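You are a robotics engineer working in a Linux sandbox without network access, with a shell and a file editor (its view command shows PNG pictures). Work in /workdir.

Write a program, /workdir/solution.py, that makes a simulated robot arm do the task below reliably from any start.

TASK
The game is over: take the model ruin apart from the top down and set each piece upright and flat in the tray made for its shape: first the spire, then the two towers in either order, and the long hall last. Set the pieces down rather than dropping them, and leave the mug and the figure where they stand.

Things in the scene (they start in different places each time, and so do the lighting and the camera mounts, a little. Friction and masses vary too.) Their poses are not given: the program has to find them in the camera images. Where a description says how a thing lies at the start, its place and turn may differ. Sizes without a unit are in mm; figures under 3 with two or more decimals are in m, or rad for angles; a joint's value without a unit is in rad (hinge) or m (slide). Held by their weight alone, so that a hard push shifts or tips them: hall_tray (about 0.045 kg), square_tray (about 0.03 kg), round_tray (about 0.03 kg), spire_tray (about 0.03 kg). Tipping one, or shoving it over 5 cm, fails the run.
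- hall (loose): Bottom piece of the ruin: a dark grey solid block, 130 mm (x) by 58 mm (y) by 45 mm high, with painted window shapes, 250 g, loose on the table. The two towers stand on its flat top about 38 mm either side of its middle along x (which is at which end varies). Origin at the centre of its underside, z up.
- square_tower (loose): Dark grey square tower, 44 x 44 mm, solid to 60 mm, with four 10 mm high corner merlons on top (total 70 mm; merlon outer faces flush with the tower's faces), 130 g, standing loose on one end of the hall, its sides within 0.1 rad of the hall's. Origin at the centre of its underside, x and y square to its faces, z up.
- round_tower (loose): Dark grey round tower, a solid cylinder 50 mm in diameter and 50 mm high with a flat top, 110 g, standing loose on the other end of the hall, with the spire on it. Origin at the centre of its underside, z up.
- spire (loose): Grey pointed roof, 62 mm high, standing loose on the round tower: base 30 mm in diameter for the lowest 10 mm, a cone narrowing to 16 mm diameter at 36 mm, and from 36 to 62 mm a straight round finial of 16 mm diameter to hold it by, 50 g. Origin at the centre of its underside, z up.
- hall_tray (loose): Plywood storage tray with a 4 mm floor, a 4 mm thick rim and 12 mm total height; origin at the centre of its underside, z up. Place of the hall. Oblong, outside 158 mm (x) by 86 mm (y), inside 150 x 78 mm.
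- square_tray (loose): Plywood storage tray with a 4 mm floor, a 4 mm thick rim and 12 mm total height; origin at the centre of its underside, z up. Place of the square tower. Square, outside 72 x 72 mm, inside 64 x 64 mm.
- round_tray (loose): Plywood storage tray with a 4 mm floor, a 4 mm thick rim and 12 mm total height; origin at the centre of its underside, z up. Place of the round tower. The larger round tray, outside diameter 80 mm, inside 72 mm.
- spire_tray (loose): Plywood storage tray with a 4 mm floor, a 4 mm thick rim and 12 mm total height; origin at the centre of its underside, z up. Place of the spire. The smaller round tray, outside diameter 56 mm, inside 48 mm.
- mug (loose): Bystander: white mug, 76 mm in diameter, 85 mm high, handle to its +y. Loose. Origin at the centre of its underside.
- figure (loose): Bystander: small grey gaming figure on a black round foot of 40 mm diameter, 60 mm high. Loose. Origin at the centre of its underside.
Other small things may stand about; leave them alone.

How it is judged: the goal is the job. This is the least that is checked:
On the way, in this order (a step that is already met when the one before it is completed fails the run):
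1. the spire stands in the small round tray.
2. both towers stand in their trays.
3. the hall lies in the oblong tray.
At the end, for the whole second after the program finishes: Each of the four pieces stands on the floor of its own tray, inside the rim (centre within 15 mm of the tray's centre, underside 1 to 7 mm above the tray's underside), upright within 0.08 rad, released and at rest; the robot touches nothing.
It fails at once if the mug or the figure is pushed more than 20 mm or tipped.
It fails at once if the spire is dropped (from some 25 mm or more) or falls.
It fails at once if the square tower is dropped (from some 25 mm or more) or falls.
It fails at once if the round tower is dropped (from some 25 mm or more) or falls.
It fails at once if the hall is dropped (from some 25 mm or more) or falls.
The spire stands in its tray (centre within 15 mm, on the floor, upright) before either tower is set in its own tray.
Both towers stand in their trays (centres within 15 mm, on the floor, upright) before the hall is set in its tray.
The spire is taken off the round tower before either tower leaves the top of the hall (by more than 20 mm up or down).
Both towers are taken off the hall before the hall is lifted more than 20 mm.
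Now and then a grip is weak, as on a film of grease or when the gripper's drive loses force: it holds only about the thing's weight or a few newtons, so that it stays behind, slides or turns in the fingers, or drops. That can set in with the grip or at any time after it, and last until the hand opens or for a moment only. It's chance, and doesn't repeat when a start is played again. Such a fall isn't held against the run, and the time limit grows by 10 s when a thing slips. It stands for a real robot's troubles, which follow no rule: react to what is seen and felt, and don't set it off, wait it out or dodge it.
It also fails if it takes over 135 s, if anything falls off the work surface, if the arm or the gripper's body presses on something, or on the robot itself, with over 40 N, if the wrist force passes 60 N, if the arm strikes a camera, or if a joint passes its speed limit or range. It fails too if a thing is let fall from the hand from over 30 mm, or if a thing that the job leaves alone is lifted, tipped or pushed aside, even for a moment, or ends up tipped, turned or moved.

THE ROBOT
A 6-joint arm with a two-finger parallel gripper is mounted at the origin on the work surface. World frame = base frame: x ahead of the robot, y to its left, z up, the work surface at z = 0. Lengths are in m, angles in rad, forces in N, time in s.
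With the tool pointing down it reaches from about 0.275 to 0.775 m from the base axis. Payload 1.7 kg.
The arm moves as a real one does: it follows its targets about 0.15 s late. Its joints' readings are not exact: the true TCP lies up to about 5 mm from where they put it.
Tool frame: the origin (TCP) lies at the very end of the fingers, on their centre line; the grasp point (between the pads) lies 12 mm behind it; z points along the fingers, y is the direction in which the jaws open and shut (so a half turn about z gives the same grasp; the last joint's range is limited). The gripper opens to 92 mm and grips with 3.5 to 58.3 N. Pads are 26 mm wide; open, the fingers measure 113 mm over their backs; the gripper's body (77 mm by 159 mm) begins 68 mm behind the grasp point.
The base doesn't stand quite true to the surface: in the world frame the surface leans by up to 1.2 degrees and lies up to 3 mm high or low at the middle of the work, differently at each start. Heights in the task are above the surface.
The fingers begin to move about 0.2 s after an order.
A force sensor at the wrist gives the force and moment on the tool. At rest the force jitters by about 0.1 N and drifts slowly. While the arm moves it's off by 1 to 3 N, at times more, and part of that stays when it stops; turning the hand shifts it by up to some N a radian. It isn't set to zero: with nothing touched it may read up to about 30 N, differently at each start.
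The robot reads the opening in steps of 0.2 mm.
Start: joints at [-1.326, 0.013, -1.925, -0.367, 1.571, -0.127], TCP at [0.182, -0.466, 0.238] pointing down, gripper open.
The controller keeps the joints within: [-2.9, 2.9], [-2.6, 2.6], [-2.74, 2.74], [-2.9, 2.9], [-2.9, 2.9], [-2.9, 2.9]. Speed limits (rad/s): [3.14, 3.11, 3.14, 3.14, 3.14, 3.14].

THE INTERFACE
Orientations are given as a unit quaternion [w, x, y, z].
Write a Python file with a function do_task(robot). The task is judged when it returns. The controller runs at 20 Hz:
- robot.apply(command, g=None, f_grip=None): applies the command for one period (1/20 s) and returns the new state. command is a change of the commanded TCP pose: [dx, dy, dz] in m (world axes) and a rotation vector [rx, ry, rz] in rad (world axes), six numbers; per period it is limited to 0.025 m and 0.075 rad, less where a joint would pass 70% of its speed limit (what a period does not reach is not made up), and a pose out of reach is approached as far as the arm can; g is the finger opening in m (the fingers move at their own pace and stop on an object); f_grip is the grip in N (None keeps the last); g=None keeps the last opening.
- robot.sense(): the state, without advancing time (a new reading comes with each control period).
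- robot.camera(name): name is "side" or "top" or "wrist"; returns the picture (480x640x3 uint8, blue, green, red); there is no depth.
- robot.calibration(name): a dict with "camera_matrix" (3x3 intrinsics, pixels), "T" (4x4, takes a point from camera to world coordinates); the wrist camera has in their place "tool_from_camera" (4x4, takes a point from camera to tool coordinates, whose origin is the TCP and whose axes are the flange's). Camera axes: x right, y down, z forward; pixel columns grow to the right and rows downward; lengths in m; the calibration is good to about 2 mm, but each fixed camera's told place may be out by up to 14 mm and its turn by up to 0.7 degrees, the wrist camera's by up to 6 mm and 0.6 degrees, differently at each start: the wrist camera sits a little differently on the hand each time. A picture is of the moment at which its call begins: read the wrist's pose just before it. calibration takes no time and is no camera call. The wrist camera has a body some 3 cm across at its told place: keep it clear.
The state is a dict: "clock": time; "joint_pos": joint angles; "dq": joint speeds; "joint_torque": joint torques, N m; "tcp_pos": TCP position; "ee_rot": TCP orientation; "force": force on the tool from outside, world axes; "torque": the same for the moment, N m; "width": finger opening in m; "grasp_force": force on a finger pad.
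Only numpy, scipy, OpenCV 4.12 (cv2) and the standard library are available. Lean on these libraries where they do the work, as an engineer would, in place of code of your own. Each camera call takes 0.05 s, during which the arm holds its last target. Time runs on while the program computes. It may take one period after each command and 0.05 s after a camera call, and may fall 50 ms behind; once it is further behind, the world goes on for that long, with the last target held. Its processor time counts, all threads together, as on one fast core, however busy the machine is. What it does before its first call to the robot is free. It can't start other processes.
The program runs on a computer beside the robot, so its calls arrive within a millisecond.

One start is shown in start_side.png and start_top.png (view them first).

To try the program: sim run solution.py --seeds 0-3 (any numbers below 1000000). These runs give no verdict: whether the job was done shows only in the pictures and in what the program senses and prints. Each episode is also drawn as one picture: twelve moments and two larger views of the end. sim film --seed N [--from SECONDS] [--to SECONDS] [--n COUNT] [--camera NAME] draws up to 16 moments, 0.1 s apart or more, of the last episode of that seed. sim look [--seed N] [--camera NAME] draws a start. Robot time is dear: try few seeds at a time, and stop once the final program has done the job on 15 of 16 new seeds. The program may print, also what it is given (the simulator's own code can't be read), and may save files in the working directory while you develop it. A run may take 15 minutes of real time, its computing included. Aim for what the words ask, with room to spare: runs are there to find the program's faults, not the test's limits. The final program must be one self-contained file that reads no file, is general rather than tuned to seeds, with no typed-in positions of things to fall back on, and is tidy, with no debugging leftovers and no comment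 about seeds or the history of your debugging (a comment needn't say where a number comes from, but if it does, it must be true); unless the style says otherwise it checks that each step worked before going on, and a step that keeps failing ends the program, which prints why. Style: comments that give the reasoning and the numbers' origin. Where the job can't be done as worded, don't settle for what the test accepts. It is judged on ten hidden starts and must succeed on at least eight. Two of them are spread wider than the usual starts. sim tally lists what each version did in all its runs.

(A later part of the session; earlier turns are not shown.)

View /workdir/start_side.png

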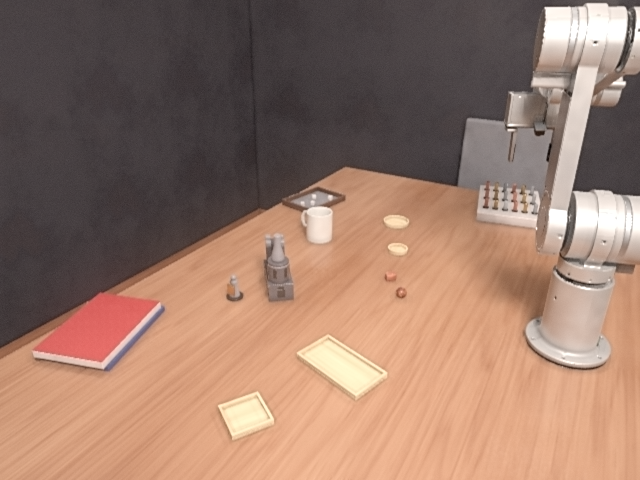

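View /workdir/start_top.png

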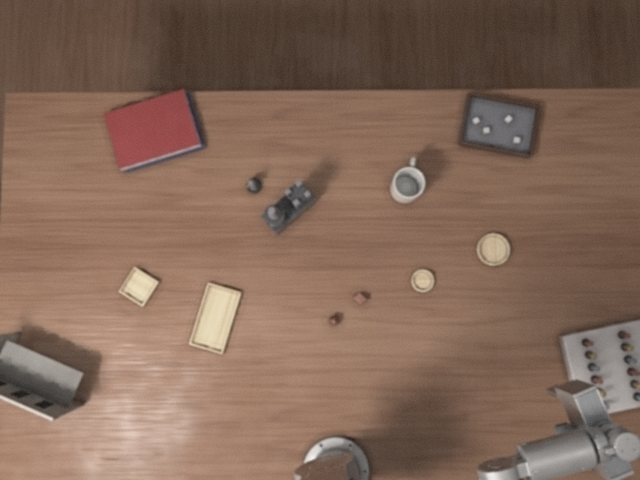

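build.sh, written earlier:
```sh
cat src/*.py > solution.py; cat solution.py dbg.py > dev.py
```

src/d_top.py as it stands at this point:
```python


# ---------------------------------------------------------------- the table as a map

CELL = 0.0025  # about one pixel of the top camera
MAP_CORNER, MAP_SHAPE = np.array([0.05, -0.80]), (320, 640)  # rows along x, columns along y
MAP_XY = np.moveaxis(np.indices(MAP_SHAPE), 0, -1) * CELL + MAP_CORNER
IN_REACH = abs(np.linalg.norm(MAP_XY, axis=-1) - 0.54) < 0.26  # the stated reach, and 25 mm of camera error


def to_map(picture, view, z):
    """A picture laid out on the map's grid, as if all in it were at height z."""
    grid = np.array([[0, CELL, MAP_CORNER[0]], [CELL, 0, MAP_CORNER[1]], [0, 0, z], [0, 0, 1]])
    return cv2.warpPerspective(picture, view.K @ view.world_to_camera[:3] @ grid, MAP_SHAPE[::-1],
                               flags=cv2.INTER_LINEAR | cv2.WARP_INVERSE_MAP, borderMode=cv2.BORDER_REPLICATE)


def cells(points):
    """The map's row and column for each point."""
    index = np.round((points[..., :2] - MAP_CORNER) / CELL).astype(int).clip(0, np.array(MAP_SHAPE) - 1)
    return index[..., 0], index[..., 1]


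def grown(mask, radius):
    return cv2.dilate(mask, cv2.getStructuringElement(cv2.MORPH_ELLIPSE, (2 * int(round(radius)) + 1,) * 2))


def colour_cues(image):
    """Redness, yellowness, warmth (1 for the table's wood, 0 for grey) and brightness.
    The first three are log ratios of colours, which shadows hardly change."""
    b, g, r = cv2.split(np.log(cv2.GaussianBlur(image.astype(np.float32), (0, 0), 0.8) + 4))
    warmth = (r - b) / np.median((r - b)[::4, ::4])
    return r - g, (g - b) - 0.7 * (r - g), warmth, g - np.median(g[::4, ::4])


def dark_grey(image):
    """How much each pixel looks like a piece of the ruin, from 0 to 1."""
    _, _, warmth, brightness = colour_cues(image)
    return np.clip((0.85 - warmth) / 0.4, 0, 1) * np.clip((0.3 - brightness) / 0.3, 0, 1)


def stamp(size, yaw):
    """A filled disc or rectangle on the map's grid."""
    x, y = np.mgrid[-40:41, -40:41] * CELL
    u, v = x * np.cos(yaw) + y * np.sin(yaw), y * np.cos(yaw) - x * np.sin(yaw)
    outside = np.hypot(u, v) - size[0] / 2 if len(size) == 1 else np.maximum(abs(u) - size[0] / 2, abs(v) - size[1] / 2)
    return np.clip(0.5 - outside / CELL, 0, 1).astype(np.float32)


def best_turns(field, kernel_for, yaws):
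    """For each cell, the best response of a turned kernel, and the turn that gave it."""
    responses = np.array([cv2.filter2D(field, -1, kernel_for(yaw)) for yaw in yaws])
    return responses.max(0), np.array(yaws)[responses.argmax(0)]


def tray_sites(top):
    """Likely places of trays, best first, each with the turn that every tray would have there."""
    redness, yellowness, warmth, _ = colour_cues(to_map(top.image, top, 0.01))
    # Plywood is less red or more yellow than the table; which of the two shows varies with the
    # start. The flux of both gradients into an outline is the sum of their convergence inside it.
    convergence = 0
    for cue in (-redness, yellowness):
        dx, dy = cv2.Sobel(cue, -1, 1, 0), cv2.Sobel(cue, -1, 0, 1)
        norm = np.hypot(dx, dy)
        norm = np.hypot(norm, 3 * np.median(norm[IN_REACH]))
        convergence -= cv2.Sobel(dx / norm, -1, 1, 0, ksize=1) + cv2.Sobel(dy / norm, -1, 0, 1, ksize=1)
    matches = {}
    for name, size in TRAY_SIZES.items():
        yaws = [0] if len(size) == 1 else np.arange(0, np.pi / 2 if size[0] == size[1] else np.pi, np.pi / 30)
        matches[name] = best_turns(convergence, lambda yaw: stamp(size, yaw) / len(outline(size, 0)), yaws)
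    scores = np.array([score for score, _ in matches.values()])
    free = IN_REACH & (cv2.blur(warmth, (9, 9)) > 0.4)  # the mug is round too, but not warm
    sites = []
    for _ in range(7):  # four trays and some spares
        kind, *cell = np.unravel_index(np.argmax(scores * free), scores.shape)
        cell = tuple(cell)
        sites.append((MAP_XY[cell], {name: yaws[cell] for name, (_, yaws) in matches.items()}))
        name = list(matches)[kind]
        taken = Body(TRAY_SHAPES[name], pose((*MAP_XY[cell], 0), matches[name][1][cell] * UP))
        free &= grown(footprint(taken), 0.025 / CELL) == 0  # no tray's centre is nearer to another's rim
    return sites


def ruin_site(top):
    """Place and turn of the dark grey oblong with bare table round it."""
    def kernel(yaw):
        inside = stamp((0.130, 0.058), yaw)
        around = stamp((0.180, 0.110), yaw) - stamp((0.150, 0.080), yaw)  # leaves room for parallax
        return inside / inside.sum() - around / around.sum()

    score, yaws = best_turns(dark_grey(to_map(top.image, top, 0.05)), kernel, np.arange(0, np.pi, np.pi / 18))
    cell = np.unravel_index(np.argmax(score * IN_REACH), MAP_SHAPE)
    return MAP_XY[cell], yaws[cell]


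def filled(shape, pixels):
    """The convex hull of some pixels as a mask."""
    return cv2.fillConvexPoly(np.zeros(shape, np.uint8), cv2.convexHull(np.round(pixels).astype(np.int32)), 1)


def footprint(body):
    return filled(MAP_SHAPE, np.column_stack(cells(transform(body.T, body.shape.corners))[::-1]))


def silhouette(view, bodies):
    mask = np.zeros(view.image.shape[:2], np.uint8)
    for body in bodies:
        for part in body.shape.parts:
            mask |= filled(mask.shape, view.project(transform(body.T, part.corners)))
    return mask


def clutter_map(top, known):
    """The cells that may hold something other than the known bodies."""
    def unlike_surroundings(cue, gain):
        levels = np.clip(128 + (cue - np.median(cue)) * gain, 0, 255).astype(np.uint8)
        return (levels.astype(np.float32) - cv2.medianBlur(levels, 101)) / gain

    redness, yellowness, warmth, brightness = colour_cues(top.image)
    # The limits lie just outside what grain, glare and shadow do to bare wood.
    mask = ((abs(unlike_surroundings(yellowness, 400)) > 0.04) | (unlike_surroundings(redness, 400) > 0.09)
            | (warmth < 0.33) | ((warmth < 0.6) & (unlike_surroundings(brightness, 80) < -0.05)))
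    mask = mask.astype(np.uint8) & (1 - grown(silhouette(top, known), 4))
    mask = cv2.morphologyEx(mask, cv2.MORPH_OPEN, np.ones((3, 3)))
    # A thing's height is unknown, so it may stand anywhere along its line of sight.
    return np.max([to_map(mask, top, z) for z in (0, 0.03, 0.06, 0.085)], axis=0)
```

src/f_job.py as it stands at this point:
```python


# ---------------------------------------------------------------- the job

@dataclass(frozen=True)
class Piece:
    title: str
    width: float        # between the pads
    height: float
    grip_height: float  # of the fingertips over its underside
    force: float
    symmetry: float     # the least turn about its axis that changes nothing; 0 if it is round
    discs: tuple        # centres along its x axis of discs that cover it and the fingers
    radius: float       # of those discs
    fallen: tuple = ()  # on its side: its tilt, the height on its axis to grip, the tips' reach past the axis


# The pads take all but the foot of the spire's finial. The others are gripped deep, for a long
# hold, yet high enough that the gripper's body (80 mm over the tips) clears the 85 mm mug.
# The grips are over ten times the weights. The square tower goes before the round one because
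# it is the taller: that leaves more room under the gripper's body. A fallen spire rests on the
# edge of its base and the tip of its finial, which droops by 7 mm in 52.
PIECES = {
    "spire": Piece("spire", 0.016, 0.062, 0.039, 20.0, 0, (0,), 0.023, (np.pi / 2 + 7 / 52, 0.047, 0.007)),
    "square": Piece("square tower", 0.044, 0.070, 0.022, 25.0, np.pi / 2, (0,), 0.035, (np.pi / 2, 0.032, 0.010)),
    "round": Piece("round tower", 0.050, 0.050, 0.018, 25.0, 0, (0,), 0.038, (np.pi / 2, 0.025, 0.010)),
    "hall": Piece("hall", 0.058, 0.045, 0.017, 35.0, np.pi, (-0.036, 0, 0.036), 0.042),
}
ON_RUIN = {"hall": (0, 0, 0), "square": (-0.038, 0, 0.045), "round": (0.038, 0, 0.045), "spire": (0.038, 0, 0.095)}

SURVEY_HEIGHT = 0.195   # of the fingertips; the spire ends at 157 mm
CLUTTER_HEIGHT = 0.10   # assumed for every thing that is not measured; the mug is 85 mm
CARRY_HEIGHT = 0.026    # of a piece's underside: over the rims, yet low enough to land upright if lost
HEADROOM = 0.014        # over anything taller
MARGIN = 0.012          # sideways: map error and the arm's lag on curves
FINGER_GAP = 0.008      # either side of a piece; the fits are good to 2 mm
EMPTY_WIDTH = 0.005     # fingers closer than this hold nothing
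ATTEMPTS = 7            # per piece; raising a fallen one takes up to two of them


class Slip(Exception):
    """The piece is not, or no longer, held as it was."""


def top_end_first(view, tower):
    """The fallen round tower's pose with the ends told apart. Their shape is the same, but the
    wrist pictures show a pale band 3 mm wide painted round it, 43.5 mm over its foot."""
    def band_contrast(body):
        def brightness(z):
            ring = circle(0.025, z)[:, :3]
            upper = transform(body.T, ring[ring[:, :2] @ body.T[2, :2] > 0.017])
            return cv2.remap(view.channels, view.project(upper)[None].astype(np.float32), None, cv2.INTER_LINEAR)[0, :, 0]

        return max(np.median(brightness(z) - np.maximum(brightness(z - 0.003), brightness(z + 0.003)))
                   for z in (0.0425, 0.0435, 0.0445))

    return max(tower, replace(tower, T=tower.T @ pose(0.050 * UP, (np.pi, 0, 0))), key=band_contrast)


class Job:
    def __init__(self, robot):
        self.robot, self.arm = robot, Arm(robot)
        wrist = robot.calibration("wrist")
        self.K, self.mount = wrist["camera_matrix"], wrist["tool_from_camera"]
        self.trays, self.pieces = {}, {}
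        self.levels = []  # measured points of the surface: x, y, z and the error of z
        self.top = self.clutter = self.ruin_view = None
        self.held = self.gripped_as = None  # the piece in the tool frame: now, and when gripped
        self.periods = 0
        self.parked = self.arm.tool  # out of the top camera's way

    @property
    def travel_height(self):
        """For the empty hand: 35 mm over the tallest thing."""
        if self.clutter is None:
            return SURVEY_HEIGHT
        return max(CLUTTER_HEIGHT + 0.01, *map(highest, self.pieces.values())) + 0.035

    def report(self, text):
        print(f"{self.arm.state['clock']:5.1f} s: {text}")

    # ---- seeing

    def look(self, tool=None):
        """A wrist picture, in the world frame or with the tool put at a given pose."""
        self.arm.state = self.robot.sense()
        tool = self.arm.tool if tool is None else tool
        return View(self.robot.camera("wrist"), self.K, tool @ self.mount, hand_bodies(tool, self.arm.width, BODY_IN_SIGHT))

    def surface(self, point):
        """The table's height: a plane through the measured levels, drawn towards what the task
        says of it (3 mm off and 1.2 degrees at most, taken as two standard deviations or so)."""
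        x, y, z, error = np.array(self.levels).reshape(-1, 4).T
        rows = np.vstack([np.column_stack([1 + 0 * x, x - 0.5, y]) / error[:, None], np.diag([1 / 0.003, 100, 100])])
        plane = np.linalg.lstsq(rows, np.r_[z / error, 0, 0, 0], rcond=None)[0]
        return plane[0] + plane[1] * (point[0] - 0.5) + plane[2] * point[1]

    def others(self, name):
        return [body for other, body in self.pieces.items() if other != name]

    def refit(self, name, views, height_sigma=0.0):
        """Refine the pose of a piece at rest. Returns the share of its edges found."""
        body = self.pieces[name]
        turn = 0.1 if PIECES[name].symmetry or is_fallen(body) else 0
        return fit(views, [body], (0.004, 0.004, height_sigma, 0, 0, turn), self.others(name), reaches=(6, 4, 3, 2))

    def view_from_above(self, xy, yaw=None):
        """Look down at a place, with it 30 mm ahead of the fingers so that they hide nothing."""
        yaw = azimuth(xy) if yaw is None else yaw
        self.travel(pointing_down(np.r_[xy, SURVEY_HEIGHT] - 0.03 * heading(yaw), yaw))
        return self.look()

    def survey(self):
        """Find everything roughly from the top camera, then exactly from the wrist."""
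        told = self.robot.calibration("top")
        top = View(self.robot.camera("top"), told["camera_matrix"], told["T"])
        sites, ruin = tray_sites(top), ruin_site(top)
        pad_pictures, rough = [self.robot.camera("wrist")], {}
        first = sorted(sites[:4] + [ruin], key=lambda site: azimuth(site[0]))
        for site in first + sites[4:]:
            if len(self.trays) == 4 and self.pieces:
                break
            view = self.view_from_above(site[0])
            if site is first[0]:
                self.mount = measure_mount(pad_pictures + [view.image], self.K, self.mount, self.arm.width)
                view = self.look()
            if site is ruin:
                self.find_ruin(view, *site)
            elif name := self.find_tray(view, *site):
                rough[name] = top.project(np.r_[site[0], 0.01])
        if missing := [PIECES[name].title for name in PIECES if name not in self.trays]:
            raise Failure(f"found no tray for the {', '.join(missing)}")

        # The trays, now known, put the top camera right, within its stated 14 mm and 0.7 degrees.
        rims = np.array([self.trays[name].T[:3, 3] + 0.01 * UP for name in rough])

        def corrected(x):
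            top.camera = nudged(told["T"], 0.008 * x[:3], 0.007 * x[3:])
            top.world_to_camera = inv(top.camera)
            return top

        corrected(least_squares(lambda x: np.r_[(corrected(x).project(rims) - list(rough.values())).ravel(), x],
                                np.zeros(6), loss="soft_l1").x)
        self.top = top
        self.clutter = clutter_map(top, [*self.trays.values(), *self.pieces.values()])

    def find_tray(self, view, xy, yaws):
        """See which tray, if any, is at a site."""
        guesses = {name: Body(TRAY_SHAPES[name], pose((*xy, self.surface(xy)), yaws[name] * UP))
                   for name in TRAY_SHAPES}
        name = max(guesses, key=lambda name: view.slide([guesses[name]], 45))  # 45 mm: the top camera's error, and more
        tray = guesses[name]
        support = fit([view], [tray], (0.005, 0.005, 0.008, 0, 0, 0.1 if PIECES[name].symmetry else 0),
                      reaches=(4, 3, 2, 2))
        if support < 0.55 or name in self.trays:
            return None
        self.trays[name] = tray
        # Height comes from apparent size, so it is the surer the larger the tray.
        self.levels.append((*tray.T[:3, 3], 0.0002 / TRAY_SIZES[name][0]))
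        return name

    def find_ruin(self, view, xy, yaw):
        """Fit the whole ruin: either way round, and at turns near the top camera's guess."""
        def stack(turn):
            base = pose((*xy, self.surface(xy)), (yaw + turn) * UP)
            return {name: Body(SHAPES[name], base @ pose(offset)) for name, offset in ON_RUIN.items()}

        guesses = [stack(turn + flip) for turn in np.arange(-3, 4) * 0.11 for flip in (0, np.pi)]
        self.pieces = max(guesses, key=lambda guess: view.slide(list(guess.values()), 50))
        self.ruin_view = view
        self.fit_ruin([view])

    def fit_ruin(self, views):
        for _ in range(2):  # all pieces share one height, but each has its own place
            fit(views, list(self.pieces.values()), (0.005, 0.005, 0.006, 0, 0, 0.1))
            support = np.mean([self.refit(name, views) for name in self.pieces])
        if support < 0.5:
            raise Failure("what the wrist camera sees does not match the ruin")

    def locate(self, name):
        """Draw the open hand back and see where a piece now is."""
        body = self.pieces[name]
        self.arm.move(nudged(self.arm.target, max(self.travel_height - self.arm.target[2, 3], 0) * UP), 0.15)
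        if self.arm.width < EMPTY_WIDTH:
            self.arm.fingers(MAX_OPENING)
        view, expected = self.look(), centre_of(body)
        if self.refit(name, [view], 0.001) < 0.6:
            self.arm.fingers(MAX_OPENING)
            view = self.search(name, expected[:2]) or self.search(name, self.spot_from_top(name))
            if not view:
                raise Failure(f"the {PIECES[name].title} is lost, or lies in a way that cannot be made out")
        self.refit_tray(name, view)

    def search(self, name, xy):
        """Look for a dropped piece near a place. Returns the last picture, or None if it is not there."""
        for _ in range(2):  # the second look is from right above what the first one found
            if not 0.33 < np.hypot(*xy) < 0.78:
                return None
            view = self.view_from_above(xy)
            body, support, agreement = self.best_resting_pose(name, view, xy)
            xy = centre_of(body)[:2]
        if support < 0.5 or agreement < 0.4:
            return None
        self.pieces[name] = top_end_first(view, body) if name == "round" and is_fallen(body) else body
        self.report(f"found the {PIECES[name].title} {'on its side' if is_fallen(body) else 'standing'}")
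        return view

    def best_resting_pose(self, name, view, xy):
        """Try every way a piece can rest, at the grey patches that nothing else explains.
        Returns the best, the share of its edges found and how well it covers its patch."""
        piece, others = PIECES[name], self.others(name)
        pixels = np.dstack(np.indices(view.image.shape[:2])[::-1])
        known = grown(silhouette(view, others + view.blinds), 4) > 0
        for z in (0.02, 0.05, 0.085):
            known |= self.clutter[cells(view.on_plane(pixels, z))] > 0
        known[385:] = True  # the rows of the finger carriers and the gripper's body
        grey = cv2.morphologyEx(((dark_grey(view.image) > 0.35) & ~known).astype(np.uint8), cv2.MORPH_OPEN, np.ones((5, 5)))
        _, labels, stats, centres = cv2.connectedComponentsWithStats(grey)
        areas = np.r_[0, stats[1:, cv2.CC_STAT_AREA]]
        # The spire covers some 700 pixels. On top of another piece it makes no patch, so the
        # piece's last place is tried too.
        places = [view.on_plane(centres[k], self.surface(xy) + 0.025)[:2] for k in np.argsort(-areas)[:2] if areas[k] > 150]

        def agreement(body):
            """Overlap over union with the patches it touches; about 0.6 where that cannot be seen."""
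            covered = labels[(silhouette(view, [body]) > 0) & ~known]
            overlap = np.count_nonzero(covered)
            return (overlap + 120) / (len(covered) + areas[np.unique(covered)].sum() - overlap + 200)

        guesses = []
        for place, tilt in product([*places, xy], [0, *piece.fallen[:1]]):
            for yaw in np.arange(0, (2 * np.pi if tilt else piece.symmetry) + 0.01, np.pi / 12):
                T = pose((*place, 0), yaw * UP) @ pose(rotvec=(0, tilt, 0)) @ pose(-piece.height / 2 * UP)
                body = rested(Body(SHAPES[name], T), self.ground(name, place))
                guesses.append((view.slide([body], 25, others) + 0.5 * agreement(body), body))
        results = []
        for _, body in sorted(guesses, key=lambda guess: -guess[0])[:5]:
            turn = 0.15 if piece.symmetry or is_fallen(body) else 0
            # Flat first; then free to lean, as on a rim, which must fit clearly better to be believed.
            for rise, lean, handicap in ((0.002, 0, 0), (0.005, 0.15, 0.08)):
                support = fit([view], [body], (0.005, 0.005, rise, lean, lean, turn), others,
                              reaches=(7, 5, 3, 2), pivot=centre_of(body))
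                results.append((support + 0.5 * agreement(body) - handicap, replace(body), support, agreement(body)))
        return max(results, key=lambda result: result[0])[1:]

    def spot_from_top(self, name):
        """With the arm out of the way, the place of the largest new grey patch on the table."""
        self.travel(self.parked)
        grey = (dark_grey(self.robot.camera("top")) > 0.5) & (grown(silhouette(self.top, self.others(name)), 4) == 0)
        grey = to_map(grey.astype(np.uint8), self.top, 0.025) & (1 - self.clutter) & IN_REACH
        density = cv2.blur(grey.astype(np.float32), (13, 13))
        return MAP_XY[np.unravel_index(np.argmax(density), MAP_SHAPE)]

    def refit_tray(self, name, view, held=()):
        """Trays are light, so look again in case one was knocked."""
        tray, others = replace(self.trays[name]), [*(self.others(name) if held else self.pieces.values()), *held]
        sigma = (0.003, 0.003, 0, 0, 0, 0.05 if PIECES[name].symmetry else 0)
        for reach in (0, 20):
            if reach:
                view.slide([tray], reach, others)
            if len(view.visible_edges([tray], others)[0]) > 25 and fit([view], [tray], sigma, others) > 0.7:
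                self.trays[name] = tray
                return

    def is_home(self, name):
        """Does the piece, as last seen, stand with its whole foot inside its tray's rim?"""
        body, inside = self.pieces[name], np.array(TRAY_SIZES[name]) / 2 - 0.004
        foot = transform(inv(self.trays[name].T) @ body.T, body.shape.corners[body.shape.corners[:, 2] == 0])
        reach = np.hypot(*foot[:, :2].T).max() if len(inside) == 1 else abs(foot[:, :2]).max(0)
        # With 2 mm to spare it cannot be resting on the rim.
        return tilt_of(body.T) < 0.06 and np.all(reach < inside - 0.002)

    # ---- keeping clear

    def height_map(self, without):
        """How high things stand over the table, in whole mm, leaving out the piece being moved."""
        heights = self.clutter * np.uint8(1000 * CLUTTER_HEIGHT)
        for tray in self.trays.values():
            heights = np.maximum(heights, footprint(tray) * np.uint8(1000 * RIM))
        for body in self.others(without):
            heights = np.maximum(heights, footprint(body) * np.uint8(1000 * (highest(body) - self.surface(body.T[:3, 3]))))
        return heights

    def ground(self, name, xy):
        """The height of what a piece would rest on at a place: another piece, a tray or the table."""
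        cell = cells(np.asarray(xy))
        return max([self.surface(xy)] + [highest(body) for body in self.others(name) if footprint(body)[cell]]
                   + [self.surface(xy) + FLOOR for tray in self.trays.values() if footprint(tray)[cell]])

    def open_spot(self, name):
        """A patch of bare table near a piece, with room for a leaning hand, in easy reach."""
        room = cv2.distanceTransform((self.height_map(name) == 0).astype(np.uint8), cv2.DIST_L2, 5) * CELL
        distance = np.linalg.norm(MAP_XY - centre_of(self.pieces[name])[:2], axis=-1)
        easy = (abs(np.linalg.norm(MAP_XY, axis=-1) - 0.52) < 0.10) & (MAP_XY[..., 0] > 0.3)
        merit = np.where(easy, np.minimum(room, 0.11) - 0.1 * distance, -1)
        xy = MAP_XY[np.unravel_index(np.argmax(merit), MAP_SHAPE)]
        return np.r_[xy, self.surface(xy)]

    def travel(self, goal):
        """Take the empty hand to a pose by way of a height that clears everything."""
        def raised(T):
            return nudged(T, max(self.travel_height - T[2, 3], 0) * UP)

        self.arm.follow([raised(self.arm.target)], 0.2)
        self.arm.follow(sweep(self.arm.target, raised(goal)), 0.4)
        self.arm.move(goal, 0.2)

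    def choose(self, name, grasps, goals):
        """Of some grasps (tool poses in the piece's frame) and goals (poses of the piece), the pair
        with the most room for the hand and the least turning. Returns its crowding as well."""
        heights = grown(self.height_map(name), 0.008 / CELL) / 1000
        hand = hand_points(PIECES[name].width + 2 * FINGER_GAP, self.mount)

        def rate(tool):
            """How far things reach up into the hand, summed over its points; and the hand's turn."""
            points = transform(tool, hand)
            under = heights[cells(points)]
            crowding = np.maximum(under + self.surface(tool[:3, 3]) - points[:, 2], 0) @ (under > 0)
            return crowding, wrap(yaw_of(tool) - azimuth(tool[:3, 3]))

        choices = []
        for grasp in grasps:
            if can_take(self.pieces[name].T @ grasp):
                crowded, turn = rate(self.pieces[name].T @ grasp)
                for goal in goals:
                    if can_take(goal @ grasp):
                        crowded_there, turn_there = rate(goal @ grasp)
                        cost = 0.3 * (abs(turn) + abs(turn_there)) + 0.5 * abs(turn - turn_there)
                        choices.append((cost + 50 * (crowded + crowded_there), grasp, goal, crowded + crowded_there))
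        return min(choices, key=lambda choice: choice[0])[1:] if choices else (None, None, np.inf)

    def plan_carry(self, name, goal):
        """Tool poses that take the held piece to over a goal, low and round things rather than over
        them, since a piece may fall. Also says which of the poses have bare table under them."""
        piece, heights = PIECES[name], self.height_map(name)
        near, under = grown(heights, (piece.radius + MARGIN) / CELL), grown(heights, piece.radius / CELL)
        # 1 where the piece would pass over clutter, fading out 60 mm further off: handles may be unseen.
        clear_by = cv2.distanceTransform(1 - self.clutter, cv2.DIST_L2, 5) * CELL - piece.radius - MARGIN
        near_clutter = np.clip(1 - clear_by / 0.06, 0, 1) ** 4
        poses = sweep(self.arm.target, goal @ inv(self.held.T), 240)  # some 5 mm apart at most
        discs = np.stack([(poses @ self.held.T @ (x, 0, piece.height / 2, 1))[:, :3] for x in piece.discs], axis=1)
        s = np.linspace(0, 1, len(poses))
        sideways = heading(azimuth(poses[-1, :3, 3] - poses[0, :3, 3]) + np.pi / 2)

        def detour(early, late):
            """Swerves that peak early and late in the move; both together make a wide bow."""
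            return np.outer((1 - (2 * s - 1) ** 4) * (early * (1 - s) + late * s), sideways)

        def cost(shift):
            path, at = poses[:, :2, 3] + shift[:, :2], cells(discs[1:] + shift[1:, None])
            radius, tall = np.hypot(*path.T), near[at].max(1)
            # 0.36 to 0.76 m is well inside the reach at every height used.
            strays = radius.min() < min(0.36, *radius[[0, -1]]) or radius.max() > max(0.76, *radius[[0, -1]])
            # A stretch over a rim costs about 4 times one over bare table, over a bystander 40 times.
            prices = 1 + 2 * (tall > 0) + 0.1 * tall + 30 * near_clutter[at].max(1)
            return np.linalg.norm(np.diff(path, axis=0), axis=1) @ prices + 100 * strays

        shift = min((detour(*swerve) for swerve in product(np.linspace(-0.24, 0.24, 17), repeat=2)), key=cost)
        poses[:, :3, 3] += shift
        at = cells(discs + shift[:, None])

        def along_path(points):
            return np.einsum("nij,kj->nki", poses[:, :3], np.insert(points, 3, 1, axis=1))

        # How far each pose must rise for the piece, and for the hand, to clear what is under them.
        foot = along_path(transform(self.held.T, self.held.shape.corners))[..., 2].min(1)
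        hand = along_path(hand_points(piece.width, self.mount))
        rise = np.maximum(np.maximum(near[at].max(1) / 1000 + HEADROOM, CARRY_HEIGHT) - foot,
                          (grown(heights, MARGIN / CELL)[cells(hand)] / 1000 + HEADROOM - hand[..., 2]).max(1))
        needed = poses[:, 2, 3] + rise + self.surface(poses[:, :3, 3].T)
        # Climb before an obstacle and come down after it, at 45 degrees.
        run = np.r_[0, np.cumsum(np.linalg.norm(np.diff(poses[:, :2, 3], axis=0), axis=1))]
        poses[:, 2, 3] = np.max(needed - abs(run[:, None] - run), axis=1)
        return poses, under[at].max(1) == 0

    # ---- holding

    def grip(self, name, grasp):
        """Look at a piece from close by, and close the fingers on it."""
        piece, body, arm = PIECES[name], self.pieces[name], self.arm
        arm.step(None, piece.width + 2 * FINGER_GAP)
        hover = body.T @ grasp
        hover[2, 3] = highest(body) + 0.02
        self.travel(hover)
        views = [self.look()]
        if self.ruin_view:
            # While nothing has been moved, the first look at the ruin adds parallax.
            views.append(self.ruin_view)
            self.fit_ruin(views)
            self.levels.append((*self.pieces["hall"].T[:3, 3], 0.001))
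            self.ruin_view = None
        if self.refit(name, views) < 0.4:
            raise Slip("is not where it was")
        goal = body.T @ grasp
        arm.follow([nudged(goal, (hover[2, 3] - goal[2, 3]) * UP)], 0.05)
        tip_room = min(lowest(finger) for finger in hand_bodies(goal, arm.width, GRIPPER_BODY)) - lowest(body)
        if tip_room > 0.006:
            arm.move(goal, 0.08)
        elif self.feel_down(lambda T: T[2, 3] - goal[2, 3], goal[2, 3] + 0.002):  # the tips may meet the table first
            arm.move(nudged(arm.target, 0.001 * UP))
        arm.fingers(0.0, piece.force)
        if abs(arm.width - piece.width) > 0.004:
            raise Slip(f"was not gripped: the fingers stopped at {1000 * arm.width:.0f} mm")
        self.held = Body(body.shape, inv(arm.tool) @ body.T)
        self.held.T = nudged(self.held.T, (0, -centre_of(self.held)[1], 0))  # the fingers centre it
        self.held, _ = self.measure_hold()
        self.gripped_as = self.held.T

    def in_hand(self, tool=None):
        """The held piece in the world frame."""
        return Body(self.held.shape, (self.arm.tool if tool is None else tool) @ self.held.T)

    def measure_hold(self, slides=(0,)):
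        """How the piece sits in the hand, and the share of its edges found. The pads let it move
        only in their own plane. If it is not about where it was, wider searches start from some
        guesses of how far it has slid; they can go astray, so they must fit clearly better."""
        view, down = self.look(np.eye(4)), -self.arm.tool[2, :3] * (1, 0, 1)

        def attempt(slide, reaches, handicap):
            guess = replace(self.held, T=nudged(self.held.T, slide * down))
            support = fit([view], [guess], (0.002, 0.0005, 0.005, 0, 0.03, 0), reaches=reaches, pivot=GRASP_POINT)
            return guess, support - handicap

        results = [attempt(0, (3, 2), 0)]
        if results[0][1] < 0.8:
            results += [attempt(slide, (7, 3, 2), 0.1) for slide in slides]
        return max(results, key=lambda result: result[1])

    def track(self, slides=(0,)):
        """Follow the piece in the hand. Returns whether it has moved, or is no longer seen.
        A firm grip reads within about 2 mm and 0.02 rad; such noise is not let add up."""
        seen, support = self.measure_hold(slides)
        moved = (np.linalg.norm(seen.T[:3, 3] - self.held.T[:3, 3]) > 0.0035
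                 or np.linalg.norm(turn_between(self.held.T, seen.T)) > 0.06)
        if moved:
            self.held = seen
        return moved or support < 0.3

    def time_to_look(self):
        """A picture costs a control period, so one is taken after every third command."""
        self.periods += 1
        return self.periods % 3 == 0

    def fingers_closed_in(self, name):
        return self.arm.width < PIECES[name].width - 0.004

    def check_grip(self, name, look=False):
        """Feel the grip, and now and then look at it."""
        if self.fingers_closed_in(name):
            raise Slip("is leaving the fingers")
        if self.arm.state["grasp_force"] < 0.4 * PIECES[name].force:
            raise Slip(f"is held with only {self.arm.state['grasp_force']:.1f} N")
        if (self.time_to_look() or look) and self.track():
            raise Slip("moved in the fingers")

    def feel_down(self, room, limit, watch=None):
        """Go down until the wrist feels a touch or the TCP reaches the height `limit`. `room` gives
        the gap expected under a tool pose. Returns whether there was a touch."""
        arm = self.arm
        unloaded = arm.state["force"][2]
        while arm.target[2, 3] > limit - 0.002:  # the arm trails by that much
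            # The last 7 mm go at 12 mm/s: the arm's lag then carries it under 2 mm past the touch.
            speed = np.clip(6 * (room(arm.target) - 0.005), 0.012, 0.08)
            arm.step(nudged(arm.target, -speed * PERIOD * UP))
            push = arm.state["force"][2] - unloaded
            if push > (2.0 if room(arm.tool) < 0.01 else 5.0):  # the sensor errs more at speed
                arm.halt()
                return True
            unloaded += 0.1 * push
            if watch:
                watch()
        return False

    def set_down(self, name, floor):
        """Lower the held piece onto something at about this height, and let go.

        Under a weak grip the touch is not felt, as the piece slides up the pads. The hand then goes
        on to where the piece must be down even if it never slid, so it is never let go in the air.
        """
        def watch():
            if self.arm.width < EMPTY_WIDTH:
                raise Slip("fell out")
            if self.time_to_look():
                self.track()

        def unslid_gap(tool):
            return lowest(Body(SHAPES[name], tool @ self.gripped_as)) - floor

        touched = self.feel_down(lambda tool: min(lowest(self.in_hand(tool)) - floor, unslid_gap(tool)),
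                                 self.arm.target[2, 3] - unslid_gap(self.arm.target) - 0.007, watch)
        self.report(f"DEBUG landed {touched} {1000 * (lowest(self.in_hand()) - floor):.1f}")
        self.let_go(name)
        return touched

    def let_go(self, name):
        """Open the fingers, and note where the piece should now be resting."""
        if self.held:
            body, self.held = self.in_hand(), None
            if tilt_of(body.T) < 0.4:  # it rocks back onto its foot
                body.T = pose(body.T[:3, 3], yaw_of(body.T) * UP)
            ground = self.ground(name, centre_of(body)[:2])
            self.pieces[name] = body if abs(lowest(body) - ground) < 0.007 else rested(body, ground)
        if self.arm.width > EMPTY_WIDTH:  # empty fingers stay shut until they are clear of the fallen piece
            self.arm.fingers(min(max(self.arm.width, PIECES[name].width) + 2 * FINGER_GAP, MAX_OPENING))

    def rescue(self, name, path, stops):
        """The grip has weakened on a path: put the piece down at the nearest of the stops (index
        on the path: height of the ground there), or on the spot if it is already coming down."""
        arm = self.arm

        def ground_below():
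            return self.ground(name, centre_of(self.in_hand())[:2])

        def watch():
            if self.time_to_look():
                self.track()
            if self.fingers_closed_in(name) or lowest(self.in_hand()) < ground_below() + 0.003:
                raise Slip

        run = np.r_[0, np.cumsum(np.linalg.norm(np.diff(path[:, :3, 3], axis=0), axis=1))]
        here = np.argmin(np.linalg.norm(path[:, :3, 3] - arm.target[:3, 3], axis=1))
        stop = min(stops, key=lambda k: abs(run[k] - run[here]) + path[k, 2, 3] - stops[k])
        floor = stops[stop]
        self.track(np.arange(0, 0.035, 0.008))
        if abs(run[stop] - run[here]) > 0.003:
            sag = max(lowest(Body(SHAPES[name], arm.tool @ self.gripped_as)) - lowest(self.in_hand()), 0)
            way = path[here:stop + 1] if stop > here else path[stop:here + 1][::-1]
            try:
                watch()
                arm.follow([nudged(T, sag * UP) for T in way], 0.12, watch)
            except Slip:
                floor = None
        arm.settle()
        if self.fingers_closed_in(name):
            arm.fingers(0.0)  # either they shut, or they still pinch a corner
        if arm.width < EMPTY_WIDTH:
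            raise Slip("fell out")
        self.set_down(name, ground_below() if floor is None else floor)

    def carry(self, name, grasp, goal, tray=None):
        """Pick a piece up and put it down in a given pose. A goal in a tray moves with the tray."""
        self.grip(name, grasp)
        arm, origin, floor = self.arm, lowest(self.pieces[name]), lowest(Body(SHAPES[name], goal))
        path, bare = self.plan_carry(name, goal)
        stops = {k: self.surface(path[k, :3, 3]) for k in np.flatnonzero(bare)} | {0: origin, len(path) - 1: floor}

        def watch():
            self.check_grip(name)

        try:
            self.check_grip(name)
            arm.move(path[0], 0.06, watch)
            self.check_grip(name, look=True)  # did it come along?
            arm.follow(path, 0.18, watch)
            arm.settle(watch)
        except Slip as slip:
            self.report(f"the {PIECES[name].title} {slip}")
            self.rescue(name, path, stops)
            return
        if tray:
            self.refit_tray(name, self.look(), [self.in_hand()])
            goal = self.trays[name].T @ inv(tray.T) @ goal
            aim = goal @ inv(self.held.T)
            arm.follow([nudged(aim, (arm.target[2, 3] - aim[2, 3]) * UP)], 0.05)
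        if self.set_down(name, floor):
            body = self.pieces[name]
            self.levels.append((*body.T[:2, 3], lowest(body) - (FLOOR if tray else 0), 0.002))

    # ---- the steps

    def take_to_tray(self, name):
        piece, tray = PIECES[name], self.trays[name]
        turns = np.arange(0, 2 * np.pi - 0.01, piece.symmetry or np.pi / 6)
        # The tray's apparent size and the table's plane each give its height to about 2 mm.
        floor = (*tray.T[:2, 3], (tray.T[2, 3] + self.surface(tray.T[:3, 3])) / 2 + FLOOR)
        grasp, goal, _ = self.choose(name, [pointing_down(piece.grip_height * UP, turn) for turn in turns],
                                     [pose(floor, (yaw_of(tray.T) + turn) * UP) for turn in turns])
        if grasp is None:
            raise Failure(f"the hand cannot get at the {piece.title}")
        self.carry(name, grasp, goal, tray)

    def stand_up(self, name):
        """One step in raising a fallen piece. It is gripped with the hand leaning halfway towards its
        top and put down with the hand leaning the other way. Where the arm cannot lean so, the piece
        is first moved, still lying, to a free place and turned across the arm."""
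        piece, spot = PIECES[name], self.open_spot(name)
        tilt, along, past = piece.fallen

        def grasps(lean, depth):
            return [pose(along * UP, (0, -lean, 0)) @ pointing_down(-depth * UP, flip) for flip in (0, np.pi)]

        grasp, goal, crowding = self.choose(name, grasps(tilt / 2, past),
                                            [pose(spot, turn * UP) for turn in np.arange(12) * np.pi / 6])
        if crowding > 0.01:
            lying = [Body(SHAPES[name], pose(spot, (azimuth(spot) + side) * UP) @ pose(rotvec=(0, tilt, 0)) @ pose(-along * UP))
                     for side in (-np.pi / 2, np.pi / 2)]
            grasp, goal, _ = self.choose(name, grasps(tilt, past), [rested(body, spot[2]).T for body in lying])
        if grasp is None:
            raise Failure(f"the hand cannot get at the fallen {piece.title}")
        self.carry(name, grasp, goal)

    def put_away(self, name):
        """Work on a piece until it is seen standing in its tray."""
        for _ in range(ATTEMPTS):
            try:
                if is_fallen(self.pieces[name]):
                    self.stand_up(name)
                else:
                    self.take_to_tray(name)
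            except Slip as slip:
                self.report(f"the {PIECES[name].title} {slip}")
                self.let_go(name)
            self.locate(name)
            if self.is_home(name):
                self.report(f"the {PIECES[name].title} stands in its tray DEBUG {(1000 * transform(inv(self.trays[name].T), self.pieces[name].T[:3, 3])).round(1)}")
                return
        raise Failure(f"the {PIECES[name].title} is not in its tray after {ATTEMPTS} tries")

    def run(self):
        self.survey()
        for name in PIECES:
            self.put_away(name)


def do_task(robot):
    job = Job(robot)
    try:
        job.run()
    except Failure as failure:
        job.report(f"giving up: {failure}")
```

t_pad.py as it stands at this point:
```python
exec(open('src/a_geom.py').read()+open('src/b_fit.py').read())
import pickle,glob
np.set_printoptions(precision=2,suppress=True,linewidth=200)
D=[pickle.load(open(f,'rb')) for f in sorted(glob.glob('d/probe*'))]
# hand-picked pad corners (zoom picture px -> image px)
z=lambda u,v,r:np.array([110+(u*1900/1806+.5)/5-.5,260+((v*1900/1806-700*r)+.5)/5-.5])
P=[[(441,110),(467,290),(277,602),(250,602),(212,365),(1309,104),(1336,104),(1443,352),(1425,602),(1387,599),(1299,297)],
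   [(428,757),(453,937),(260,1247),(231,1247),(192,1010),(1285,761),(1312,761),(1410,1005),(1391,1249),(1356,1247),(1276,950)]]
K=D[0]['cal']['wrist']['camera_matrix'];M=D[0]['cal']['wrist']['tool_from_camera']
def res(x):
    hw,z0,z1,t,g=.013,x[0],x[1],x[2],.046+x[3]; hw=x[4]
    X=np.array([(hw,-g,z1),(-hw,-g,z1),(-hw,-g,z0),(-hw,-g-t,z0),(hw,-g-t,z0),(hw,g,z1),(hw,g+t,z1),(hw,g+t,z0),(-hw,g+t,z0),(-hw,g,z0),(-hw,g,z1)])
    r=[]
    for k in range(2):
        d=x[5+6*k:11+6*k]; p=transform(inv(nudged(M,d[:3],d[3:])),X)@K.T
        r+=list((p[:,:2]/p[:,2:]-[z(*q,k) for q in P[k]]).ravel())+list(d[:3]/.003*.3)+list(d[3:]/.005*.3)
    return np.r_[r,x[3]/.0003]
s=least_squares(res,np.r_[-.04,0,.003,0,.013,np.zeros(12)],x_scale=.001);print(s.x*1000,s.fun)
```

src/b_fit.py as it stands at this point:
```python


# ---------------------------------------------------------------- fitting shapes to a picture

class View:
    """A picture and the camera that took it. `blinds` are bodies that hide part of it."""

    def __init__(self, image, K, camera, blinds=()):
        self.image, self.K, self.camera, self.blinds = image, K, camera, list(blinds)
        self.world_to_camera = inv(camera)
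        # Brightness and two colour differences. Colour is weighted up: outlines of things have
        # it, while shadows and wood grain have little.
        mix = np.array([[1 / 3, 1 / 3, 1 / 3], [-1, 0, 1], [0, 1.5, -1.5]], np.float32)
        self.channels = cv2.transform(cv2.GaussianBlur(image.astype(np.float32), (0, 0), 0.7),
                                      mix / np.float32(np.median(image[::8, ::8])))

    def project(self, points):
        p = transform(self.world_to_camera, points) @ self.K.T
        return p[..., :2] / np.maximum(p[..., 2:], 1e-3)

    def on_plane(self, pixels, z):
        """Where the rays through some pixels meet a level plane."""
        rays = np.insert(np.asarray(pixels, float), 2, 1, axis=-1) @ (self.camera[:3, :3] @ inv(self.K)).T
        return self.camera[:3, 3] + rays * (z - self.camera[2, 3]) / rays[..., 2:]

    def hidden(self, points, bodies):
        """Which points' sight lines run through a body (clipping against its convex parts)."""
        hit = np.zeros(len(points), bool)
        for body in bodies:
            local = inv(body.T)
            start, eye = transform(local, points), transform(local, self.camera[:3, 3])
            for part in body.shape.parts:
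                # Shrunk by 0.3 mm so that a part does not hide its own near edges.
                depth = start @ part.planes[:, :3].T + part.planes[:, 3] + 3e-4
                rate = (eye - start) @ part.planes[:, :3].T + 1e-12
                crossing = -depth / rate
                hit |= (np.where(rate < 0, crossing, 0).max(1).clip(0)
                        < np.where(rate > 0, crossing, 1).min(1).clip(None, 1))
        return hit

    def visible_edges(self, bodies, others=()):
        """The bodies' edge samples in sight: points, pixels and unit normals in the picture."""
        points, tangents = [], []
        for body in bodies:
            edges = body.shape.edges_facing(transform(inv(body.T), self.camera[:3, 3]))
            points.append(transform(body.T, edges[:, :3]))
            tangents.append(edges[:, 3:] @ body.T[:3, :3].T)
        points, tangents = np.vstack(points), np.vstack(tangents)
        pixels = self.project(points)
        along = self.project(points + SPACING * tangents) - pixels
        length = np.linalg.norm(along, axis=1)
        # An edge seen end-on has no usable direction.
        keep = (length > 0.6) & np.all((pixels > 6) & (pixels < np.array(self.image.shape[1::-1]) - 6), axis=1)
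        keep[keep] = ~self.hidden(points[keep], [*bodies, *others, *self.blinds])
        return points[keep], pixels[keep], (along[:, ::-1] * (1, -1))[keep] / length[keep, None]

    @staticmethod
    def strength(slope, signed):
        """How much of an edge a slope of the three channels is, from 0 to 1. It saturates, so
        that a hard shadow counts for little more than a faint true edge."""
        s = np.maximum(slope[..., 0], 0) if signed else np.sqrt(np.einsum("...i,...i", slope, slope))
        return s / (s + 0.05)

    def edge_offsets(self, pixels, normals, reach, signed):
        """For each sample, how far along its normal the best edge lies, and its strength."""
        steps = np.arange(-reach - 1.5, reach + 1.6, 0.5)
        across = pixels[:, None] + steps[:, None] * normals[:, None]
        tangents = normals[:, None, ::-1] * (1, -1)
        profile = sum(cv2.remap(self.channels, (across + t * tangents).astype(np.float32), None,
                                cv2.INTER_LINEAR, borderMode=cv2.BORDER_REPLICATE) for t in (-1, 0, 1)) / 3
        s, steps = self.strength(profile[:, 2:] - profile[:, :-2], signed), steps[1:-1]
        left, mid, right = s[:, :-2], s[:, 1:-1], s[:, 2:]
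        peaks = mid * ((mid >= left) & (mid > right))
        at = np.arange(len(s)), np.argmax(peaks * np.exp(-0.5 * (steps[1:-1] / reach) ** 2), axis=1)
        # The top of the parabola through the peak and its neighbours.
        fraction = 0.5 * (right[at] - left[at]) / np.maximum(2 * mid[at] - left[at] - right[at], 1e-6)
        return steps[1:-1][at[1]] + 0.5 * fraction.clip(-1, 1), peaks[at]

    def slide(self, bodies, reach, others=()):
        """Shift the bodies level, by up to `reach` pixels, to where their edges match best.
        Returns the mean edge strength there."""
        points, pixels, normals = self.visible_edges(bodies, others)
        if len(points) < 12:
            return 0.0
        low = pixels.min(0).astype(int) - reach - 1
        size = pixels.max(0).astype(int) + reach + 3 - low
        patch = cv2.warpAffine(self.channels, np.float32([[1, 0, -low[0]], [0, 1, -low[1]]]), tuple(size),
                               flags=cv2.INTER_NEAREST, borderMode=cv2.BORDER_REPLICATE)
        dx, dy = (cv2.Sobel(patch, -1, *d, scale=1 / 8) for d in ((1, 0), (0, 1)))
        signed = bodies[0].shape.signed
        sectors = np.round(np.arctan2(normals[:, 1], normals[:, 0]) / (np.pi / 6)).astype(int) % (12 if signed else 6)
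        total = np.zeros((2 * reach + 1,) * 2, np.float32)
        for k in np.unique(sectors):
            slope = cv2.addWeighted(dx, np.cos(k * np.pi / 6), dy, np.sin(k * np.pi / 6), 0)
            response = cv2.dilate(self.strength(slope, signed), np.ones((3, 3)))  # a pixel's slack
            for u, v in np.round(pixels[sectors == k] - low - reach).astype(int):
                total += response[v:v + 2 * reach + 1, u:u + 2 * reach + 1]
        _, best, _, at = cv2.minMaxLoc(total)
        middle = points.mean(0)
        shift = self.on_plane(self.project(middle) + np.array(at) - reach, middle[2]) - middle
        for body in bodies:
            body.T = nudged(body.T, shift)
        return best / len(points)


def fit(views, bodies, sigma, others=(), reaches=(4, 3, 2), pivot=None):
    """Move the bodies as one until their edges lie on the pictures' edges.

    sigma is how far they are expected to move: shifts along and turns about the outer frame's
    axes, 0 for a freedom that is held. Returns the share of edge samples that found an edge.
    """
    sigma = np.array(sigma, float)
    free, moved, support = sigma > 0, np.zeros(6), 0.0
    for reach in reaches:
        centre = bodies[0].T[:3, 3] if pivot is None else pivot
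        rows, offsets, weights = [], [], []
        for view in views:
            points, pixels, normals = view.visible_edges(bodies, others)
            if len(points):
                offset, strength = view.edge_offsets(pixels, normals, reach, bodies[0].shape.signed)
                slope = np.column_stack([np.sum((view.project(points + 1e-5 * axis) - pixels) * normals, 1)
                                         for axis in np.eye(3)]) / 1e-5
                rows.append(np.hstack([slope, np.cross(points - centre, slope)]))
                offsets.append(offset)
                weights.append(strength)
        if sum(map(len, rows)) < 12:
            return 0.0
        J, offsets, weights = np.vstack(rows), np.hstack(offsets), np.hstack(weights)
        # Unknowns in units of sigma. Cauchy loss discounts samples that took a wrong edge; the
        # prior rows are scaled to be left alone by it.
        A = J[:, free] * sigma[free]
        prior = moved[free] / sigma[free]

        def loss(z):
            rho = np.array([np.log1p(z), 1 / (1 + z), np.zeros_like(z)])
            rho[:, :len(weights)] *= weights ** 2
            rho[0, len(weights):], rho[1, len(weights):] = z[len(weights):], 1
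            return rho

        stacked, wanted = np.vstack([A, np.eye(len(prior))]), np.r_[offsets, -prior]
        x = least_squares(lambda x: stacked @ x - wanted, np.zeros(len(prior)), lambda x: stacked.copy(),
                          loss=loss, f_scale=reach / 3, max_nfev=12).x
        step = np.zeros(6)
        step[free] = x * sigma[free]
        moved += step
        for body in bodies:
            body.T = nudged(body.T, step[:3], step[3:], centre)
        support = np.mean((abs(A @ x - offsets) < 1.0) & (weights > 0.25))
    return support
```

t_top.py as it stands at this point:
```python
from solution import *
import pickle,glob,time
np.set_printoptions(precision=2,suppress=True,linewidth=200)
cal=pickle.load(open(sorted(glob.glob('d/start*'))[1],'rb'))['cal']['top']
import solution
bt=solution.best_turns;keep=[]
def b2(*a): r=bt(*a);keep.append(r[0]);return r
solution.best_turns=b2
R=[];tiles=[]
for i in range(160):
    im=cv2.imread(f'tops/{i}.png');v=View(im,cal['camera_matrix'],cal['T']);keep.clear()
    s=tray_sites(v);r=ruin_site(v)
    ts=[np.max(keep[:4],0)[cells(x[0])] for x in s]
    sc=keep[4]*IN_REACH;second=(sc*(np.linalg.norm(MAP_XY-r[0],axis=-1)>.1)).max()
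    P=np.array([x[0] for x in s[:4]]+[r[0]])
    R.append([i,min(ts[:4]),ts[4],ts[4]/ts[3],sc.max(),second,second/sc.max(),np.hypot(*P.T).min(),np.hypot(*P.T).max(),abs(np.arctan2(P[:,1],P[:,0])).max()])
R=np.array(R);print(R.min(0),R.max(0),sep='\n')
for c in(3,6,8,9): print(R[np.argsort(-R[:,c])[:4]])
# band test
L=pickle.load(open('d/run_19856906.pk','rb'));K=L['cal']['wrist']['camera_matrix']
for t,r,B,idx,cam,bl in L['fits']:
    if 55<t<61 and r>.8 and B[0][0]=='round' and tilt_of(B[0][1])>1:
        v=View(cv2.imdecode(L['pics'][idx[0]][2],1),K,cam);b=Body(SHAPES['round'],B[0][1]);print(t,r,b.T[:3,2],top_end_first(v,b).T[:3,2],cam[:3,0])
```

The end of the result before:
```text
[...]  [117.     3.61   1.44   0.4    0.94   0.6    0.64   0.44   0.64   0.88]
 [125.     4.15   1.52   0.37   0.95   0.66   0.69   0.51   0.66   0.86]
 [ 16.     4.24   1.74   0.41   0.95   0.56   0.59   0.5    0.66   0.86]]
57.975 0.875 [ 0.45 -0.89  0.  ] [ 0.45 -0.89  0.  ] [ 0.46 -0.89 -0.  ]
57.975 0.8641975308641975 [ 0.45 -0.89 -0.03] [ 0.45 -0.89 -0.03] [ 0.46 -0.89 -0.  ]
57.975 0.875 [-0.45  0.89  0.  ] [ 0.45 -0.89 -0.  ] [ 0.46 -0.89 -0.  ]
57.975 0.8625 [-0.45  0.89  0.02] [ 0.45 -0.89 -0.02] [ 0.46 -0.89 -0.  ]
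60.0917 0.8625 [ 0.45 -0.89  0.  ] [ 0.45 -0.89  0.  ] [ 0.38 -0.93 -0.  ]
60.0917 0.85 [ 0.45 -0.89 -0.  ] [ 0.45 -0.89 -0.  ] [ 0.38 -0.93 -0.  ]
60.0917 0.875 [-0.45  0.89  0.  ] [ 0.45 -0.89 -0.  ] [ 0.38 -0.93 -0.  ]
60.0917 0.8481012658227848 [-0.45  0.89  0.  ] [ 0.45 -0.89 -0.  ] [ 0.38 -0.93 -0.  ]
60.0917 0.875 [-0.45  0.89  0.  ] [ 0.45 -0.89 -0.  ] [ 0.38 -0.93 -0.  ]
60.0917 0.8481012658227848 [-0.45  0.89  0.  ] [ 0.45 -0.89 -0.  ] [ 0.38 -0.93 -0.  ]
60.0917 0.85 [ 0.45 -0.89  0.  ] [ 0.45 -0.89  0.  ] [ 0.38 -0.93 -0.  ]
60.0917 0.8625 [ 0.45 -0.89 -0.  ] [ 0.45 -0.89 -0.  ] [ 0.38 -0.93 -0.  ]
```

```bash
cd /workdir; python3 - <<'E'
p='src/d_top.py';s=open(p).read()
a=s.index("def ruin_site(");b=s.index("def filled(")
s=s[:a]+'''def ruin_sites(top):
    """Likely places and turns of the ruin, best first: a dark grey oblong with bare wood round it."""
    picture = to_map(top.image, top, 0.05)
    grey, not_wood = dark_grey(picture), np.clip((0.75 - colour_cues(picture)[2]) / 0.4, 0, 1)

    def response(yaw):
        inside = stamp((0.130, 0.058), yaw)
        around = stamp((0.180, 0.110), yaw) - stamp((0.150, 0.080), yaw)  # leaves room for parallax
        return cv2.filter2D(grey, -1, inside / inside.sum()) - 1.5 * cv2.filter2D(not_wood, -1, around / around.sum())

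    score, yaws = best_turns(response, np.arange(0, np.pi, np.pi / 18))
    free, sites = IN_REACH.copy(), []
    for _ in range(2):
        cell = np.unravel_index(np.argmax(score * free), MAP_SHAPE)
        sites.append((MAP_XY[cell], yaws[cell]))
        free &= np.linalg.norm(MAP_XY - MAP_XY[cell], axis=-1) > 0.1
    return sites


'''+s[b:]
s=s.replace('''def best_turns(field, kernel_for, yaws):
    """For each cell, the best response of a turned kernel, and the turn that gave it."""
    responses = np.array([cv2.filter2D(field, -1, kernel_for(yaw)) for yaw in yaws])''','''def best_turns(response, yaws):
    """For each cell, the best of a response over some turns, and the turn that gave it."""
    responses = np.array([response(yaw) for yaw in yaws])''')
s=s.replace("matches[name] = best_turns(convergence, lambda yaw: stamp(size, yaw) / len(outline(size, 0)), yaws)","perimeter = len(outline(size, 0))\n        matches[name] = best_turns(lambda yaw: cv2.filter2D(convergence, -1, stamp(size, yaw) / perimeter), yaws)")
open(p,'w').write(s)
p='src/f_job.py';s=open(p).read()
def between(a,b,new):
    global s
    i=s.index(a);j=s.index(b,i);s=s[:i]+new+s[j:]
between("    def survey(","    def find_tray",'''    def survey(self):
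        """Find everything roughly from the top camera, then exactly from the wrist."""
        told = self.robot.calibration("top")
        top = View(self.robot.camera("top"), told["camera_matrix"], told["T"])
        trays = [("tray", *site) for site in tray_sites(top)]
        ruins = [("ruin", *site) for site in ruin_sites(top)]
        # One sweep over the likeliest sites; the spare ones are visited only if something is missing.
        tour = sorted(trays[:4] + ruins[:1], key=lambda site: azimuth(site[1])) + trays[4:] + ruins[1:]
        first_picture, top_pixels = self.robot.camera("wrist"), {}
        for count, (kind, xy, turn) in enumerate(tour):
            if self.pieces if kind == "ruin" else len(self.trays) == len(PIECES):
                continue
            view = self.view_from_above(xy)
            if count == 0:  # two pictures, in case something dark lies behind a pad in one
                self.mount = measure_mount([first_picture, view.image], self.K, self.mount, self.arm.width)
                view = self.look()
            if kind == "ruin":
                self.find_ruin(view, xy, turn)
            elif name := self.find_tray(view, xy, turn):
                top_pixels[name] = top.project(np.r_[xy, 0.01])
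        if not self.pieces:
            raise Failure("found no ruin")
        if missing := [PIECES[name].title for name in PIECES if name not in self.trays]:
            raise Failure(f"found no tray for the {', '.join(missing)}")
        self.top = corrected(top, [self.trays[name].T[:3, 3] + 0.01 * UP for name in top_pixels], [*top_pixels.values()])
        self.clutter = clutter_map(self.top, [*self.trays.values(), *self.pieces.values()])

''')
between("        self.ruin_view = view\n","    def locate",'''        if self.fit_ruin([view]) > 0.55:
            self.ruin_view = view
        else:
            self.pieces = {}

    def fit_ruin(self, views):
        """All pieces share one height, but each has its own place. Returns the share of edges found."""
        for _ in range(2):
            fit(views, list(self.pieces.values()), (0.005, 0.005, 0.006, 0, 0, 0.1))
            support = np.mean([self.refit(name, views) for name in self.pieces])
        return support

''')
open(p,'w').write(s)
p='src/b_fit.py';s=open(p).read()
s=s.replace('''        self.world_to_camera = inv(camera)
        # Brightness and two colour differences. Colour is weighted up: outlines of things have
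        # it, while shadows and wood grain have little.
        mix = np.array([[1 / 3, 1 / 3, 1 / 3], [-1, 0, 1], [0, 1.5, -1.5]], np.float32)
        self.channels = cv2.transform(cv2.GaussianBlur(image.astype(np.float32), (0, 0), 0.7),
                                      mix / np.float32(np.median(image[::8, ::8])))
''','''        self.world_to_camera = inv(camera)

    @cached_property
    def channels(self):
        """Brightness and two colour differences. Colour is weighted up: outlines of things have
        it, while shadows and wood grain have little."""
        mix = np.array([[1 / 3, 1 / 3, 1 / 3], [-1, 0, 1], [0, 1.5, -1.5]], np.float32)
        return cv2.transform(cv2.GaussianBlur(self.image.astype(np.float32), (0, 0), 0.7),
                             mix / np.float32(np.median(self.image[::8, ::8])))
''')
open(p,'w').write(s)
p='src/d_top.py';s=open(p).read()
s=s.replace('''def filled(''','''def corrected(top, points, pixels):
    """The top view with its camera moved, within the stated 14 mm and 0.7 degrees, so that known
    points fall on the pixels where they were seen."""
    def moved(x):
        return View(top.image, top.K, nudged(top.camera, 0.008 * x[:3], 0.007 * x[3:]))

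    return moved(least_squares(lambda x: np.r_[(moved(x).project(points) - pixels).ravel(), x],
                               np.zeros(6), loss="soft_l1").x)


def filled(''')
open(p,'w').write(s)
E
sh build.sh; sed -i 's/r=ruin_site(v)/r=ruin_sites(v)[0]/; /^# band/,$d' t_top.py; python3 t_top.py
```

```text
[0.   1.8  1.24 0.31 0.77 0.2  0.21 0.41 0.59 0.5 ]
[159.     4.37   2.45   0.79   0.98   0.57   0.64   0.59   0.74   0.89]
[[ 37.     1.8    1.42   0.79   0.97   0.41   0.42   0.49   0.7    0.66]
 [ 42.     3.32   2.34   0.71   0.91   0.39   0.43   0.42   0.74   0.79]
 [102.     2.65   1.55   0.59   0.87   0.42   0.48   0.52   0.66   0.73]
 [ 77.     4.31   2.45   0.57   0.98   0.35   0.36   0.43   0.63   0.73]]
[[ 19.     4.22   1.39   0.33   0.78   0.5    0.64   0.5    0.68   0.71]
 [146.     3.32   1.41   0.42   0.95   0.57   0.6    0.48   0.7    0.72]
 [101.     4.19   1.83   0.44   0.95   0.53   0.56   0.57   0.71   0.7 ]
 [111.     3.66   1.43   0.39   0.92   0.52   0.56   0.5    0.7    0.77]]
[[87.    4.2   1.7   0.4   0.93  0.38  0.41  0.48  0.74  0.75]
 [42.    3.32  2.34  0.71  0.91  0.39  0.43  0.42  0.74  0.79]
 [80.    3.93  1.67  0.42  0.93  0.38  0.41  0.46  0.74  0.58]
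 [66.    3.83  1.49  0.39  0.92  0.42  0.46  0.56  0.73  0.66]]
[[ 67.     3.84   1.58   0.41   0.92   0.32   0.35   0.55   0.71   0.89]
 [117.     3.61   1.44   0.4    0.94   0.38   0.4    0.44   0.64   0.88]
 [125.     4.15   1.52   0.37   0.96   0.36   0.38   0.51   0.66   0.86]
 [ 16.     4.24   1.74   0.41   0.95   0.46   0.48   0.5    0.66   0.86]]
```

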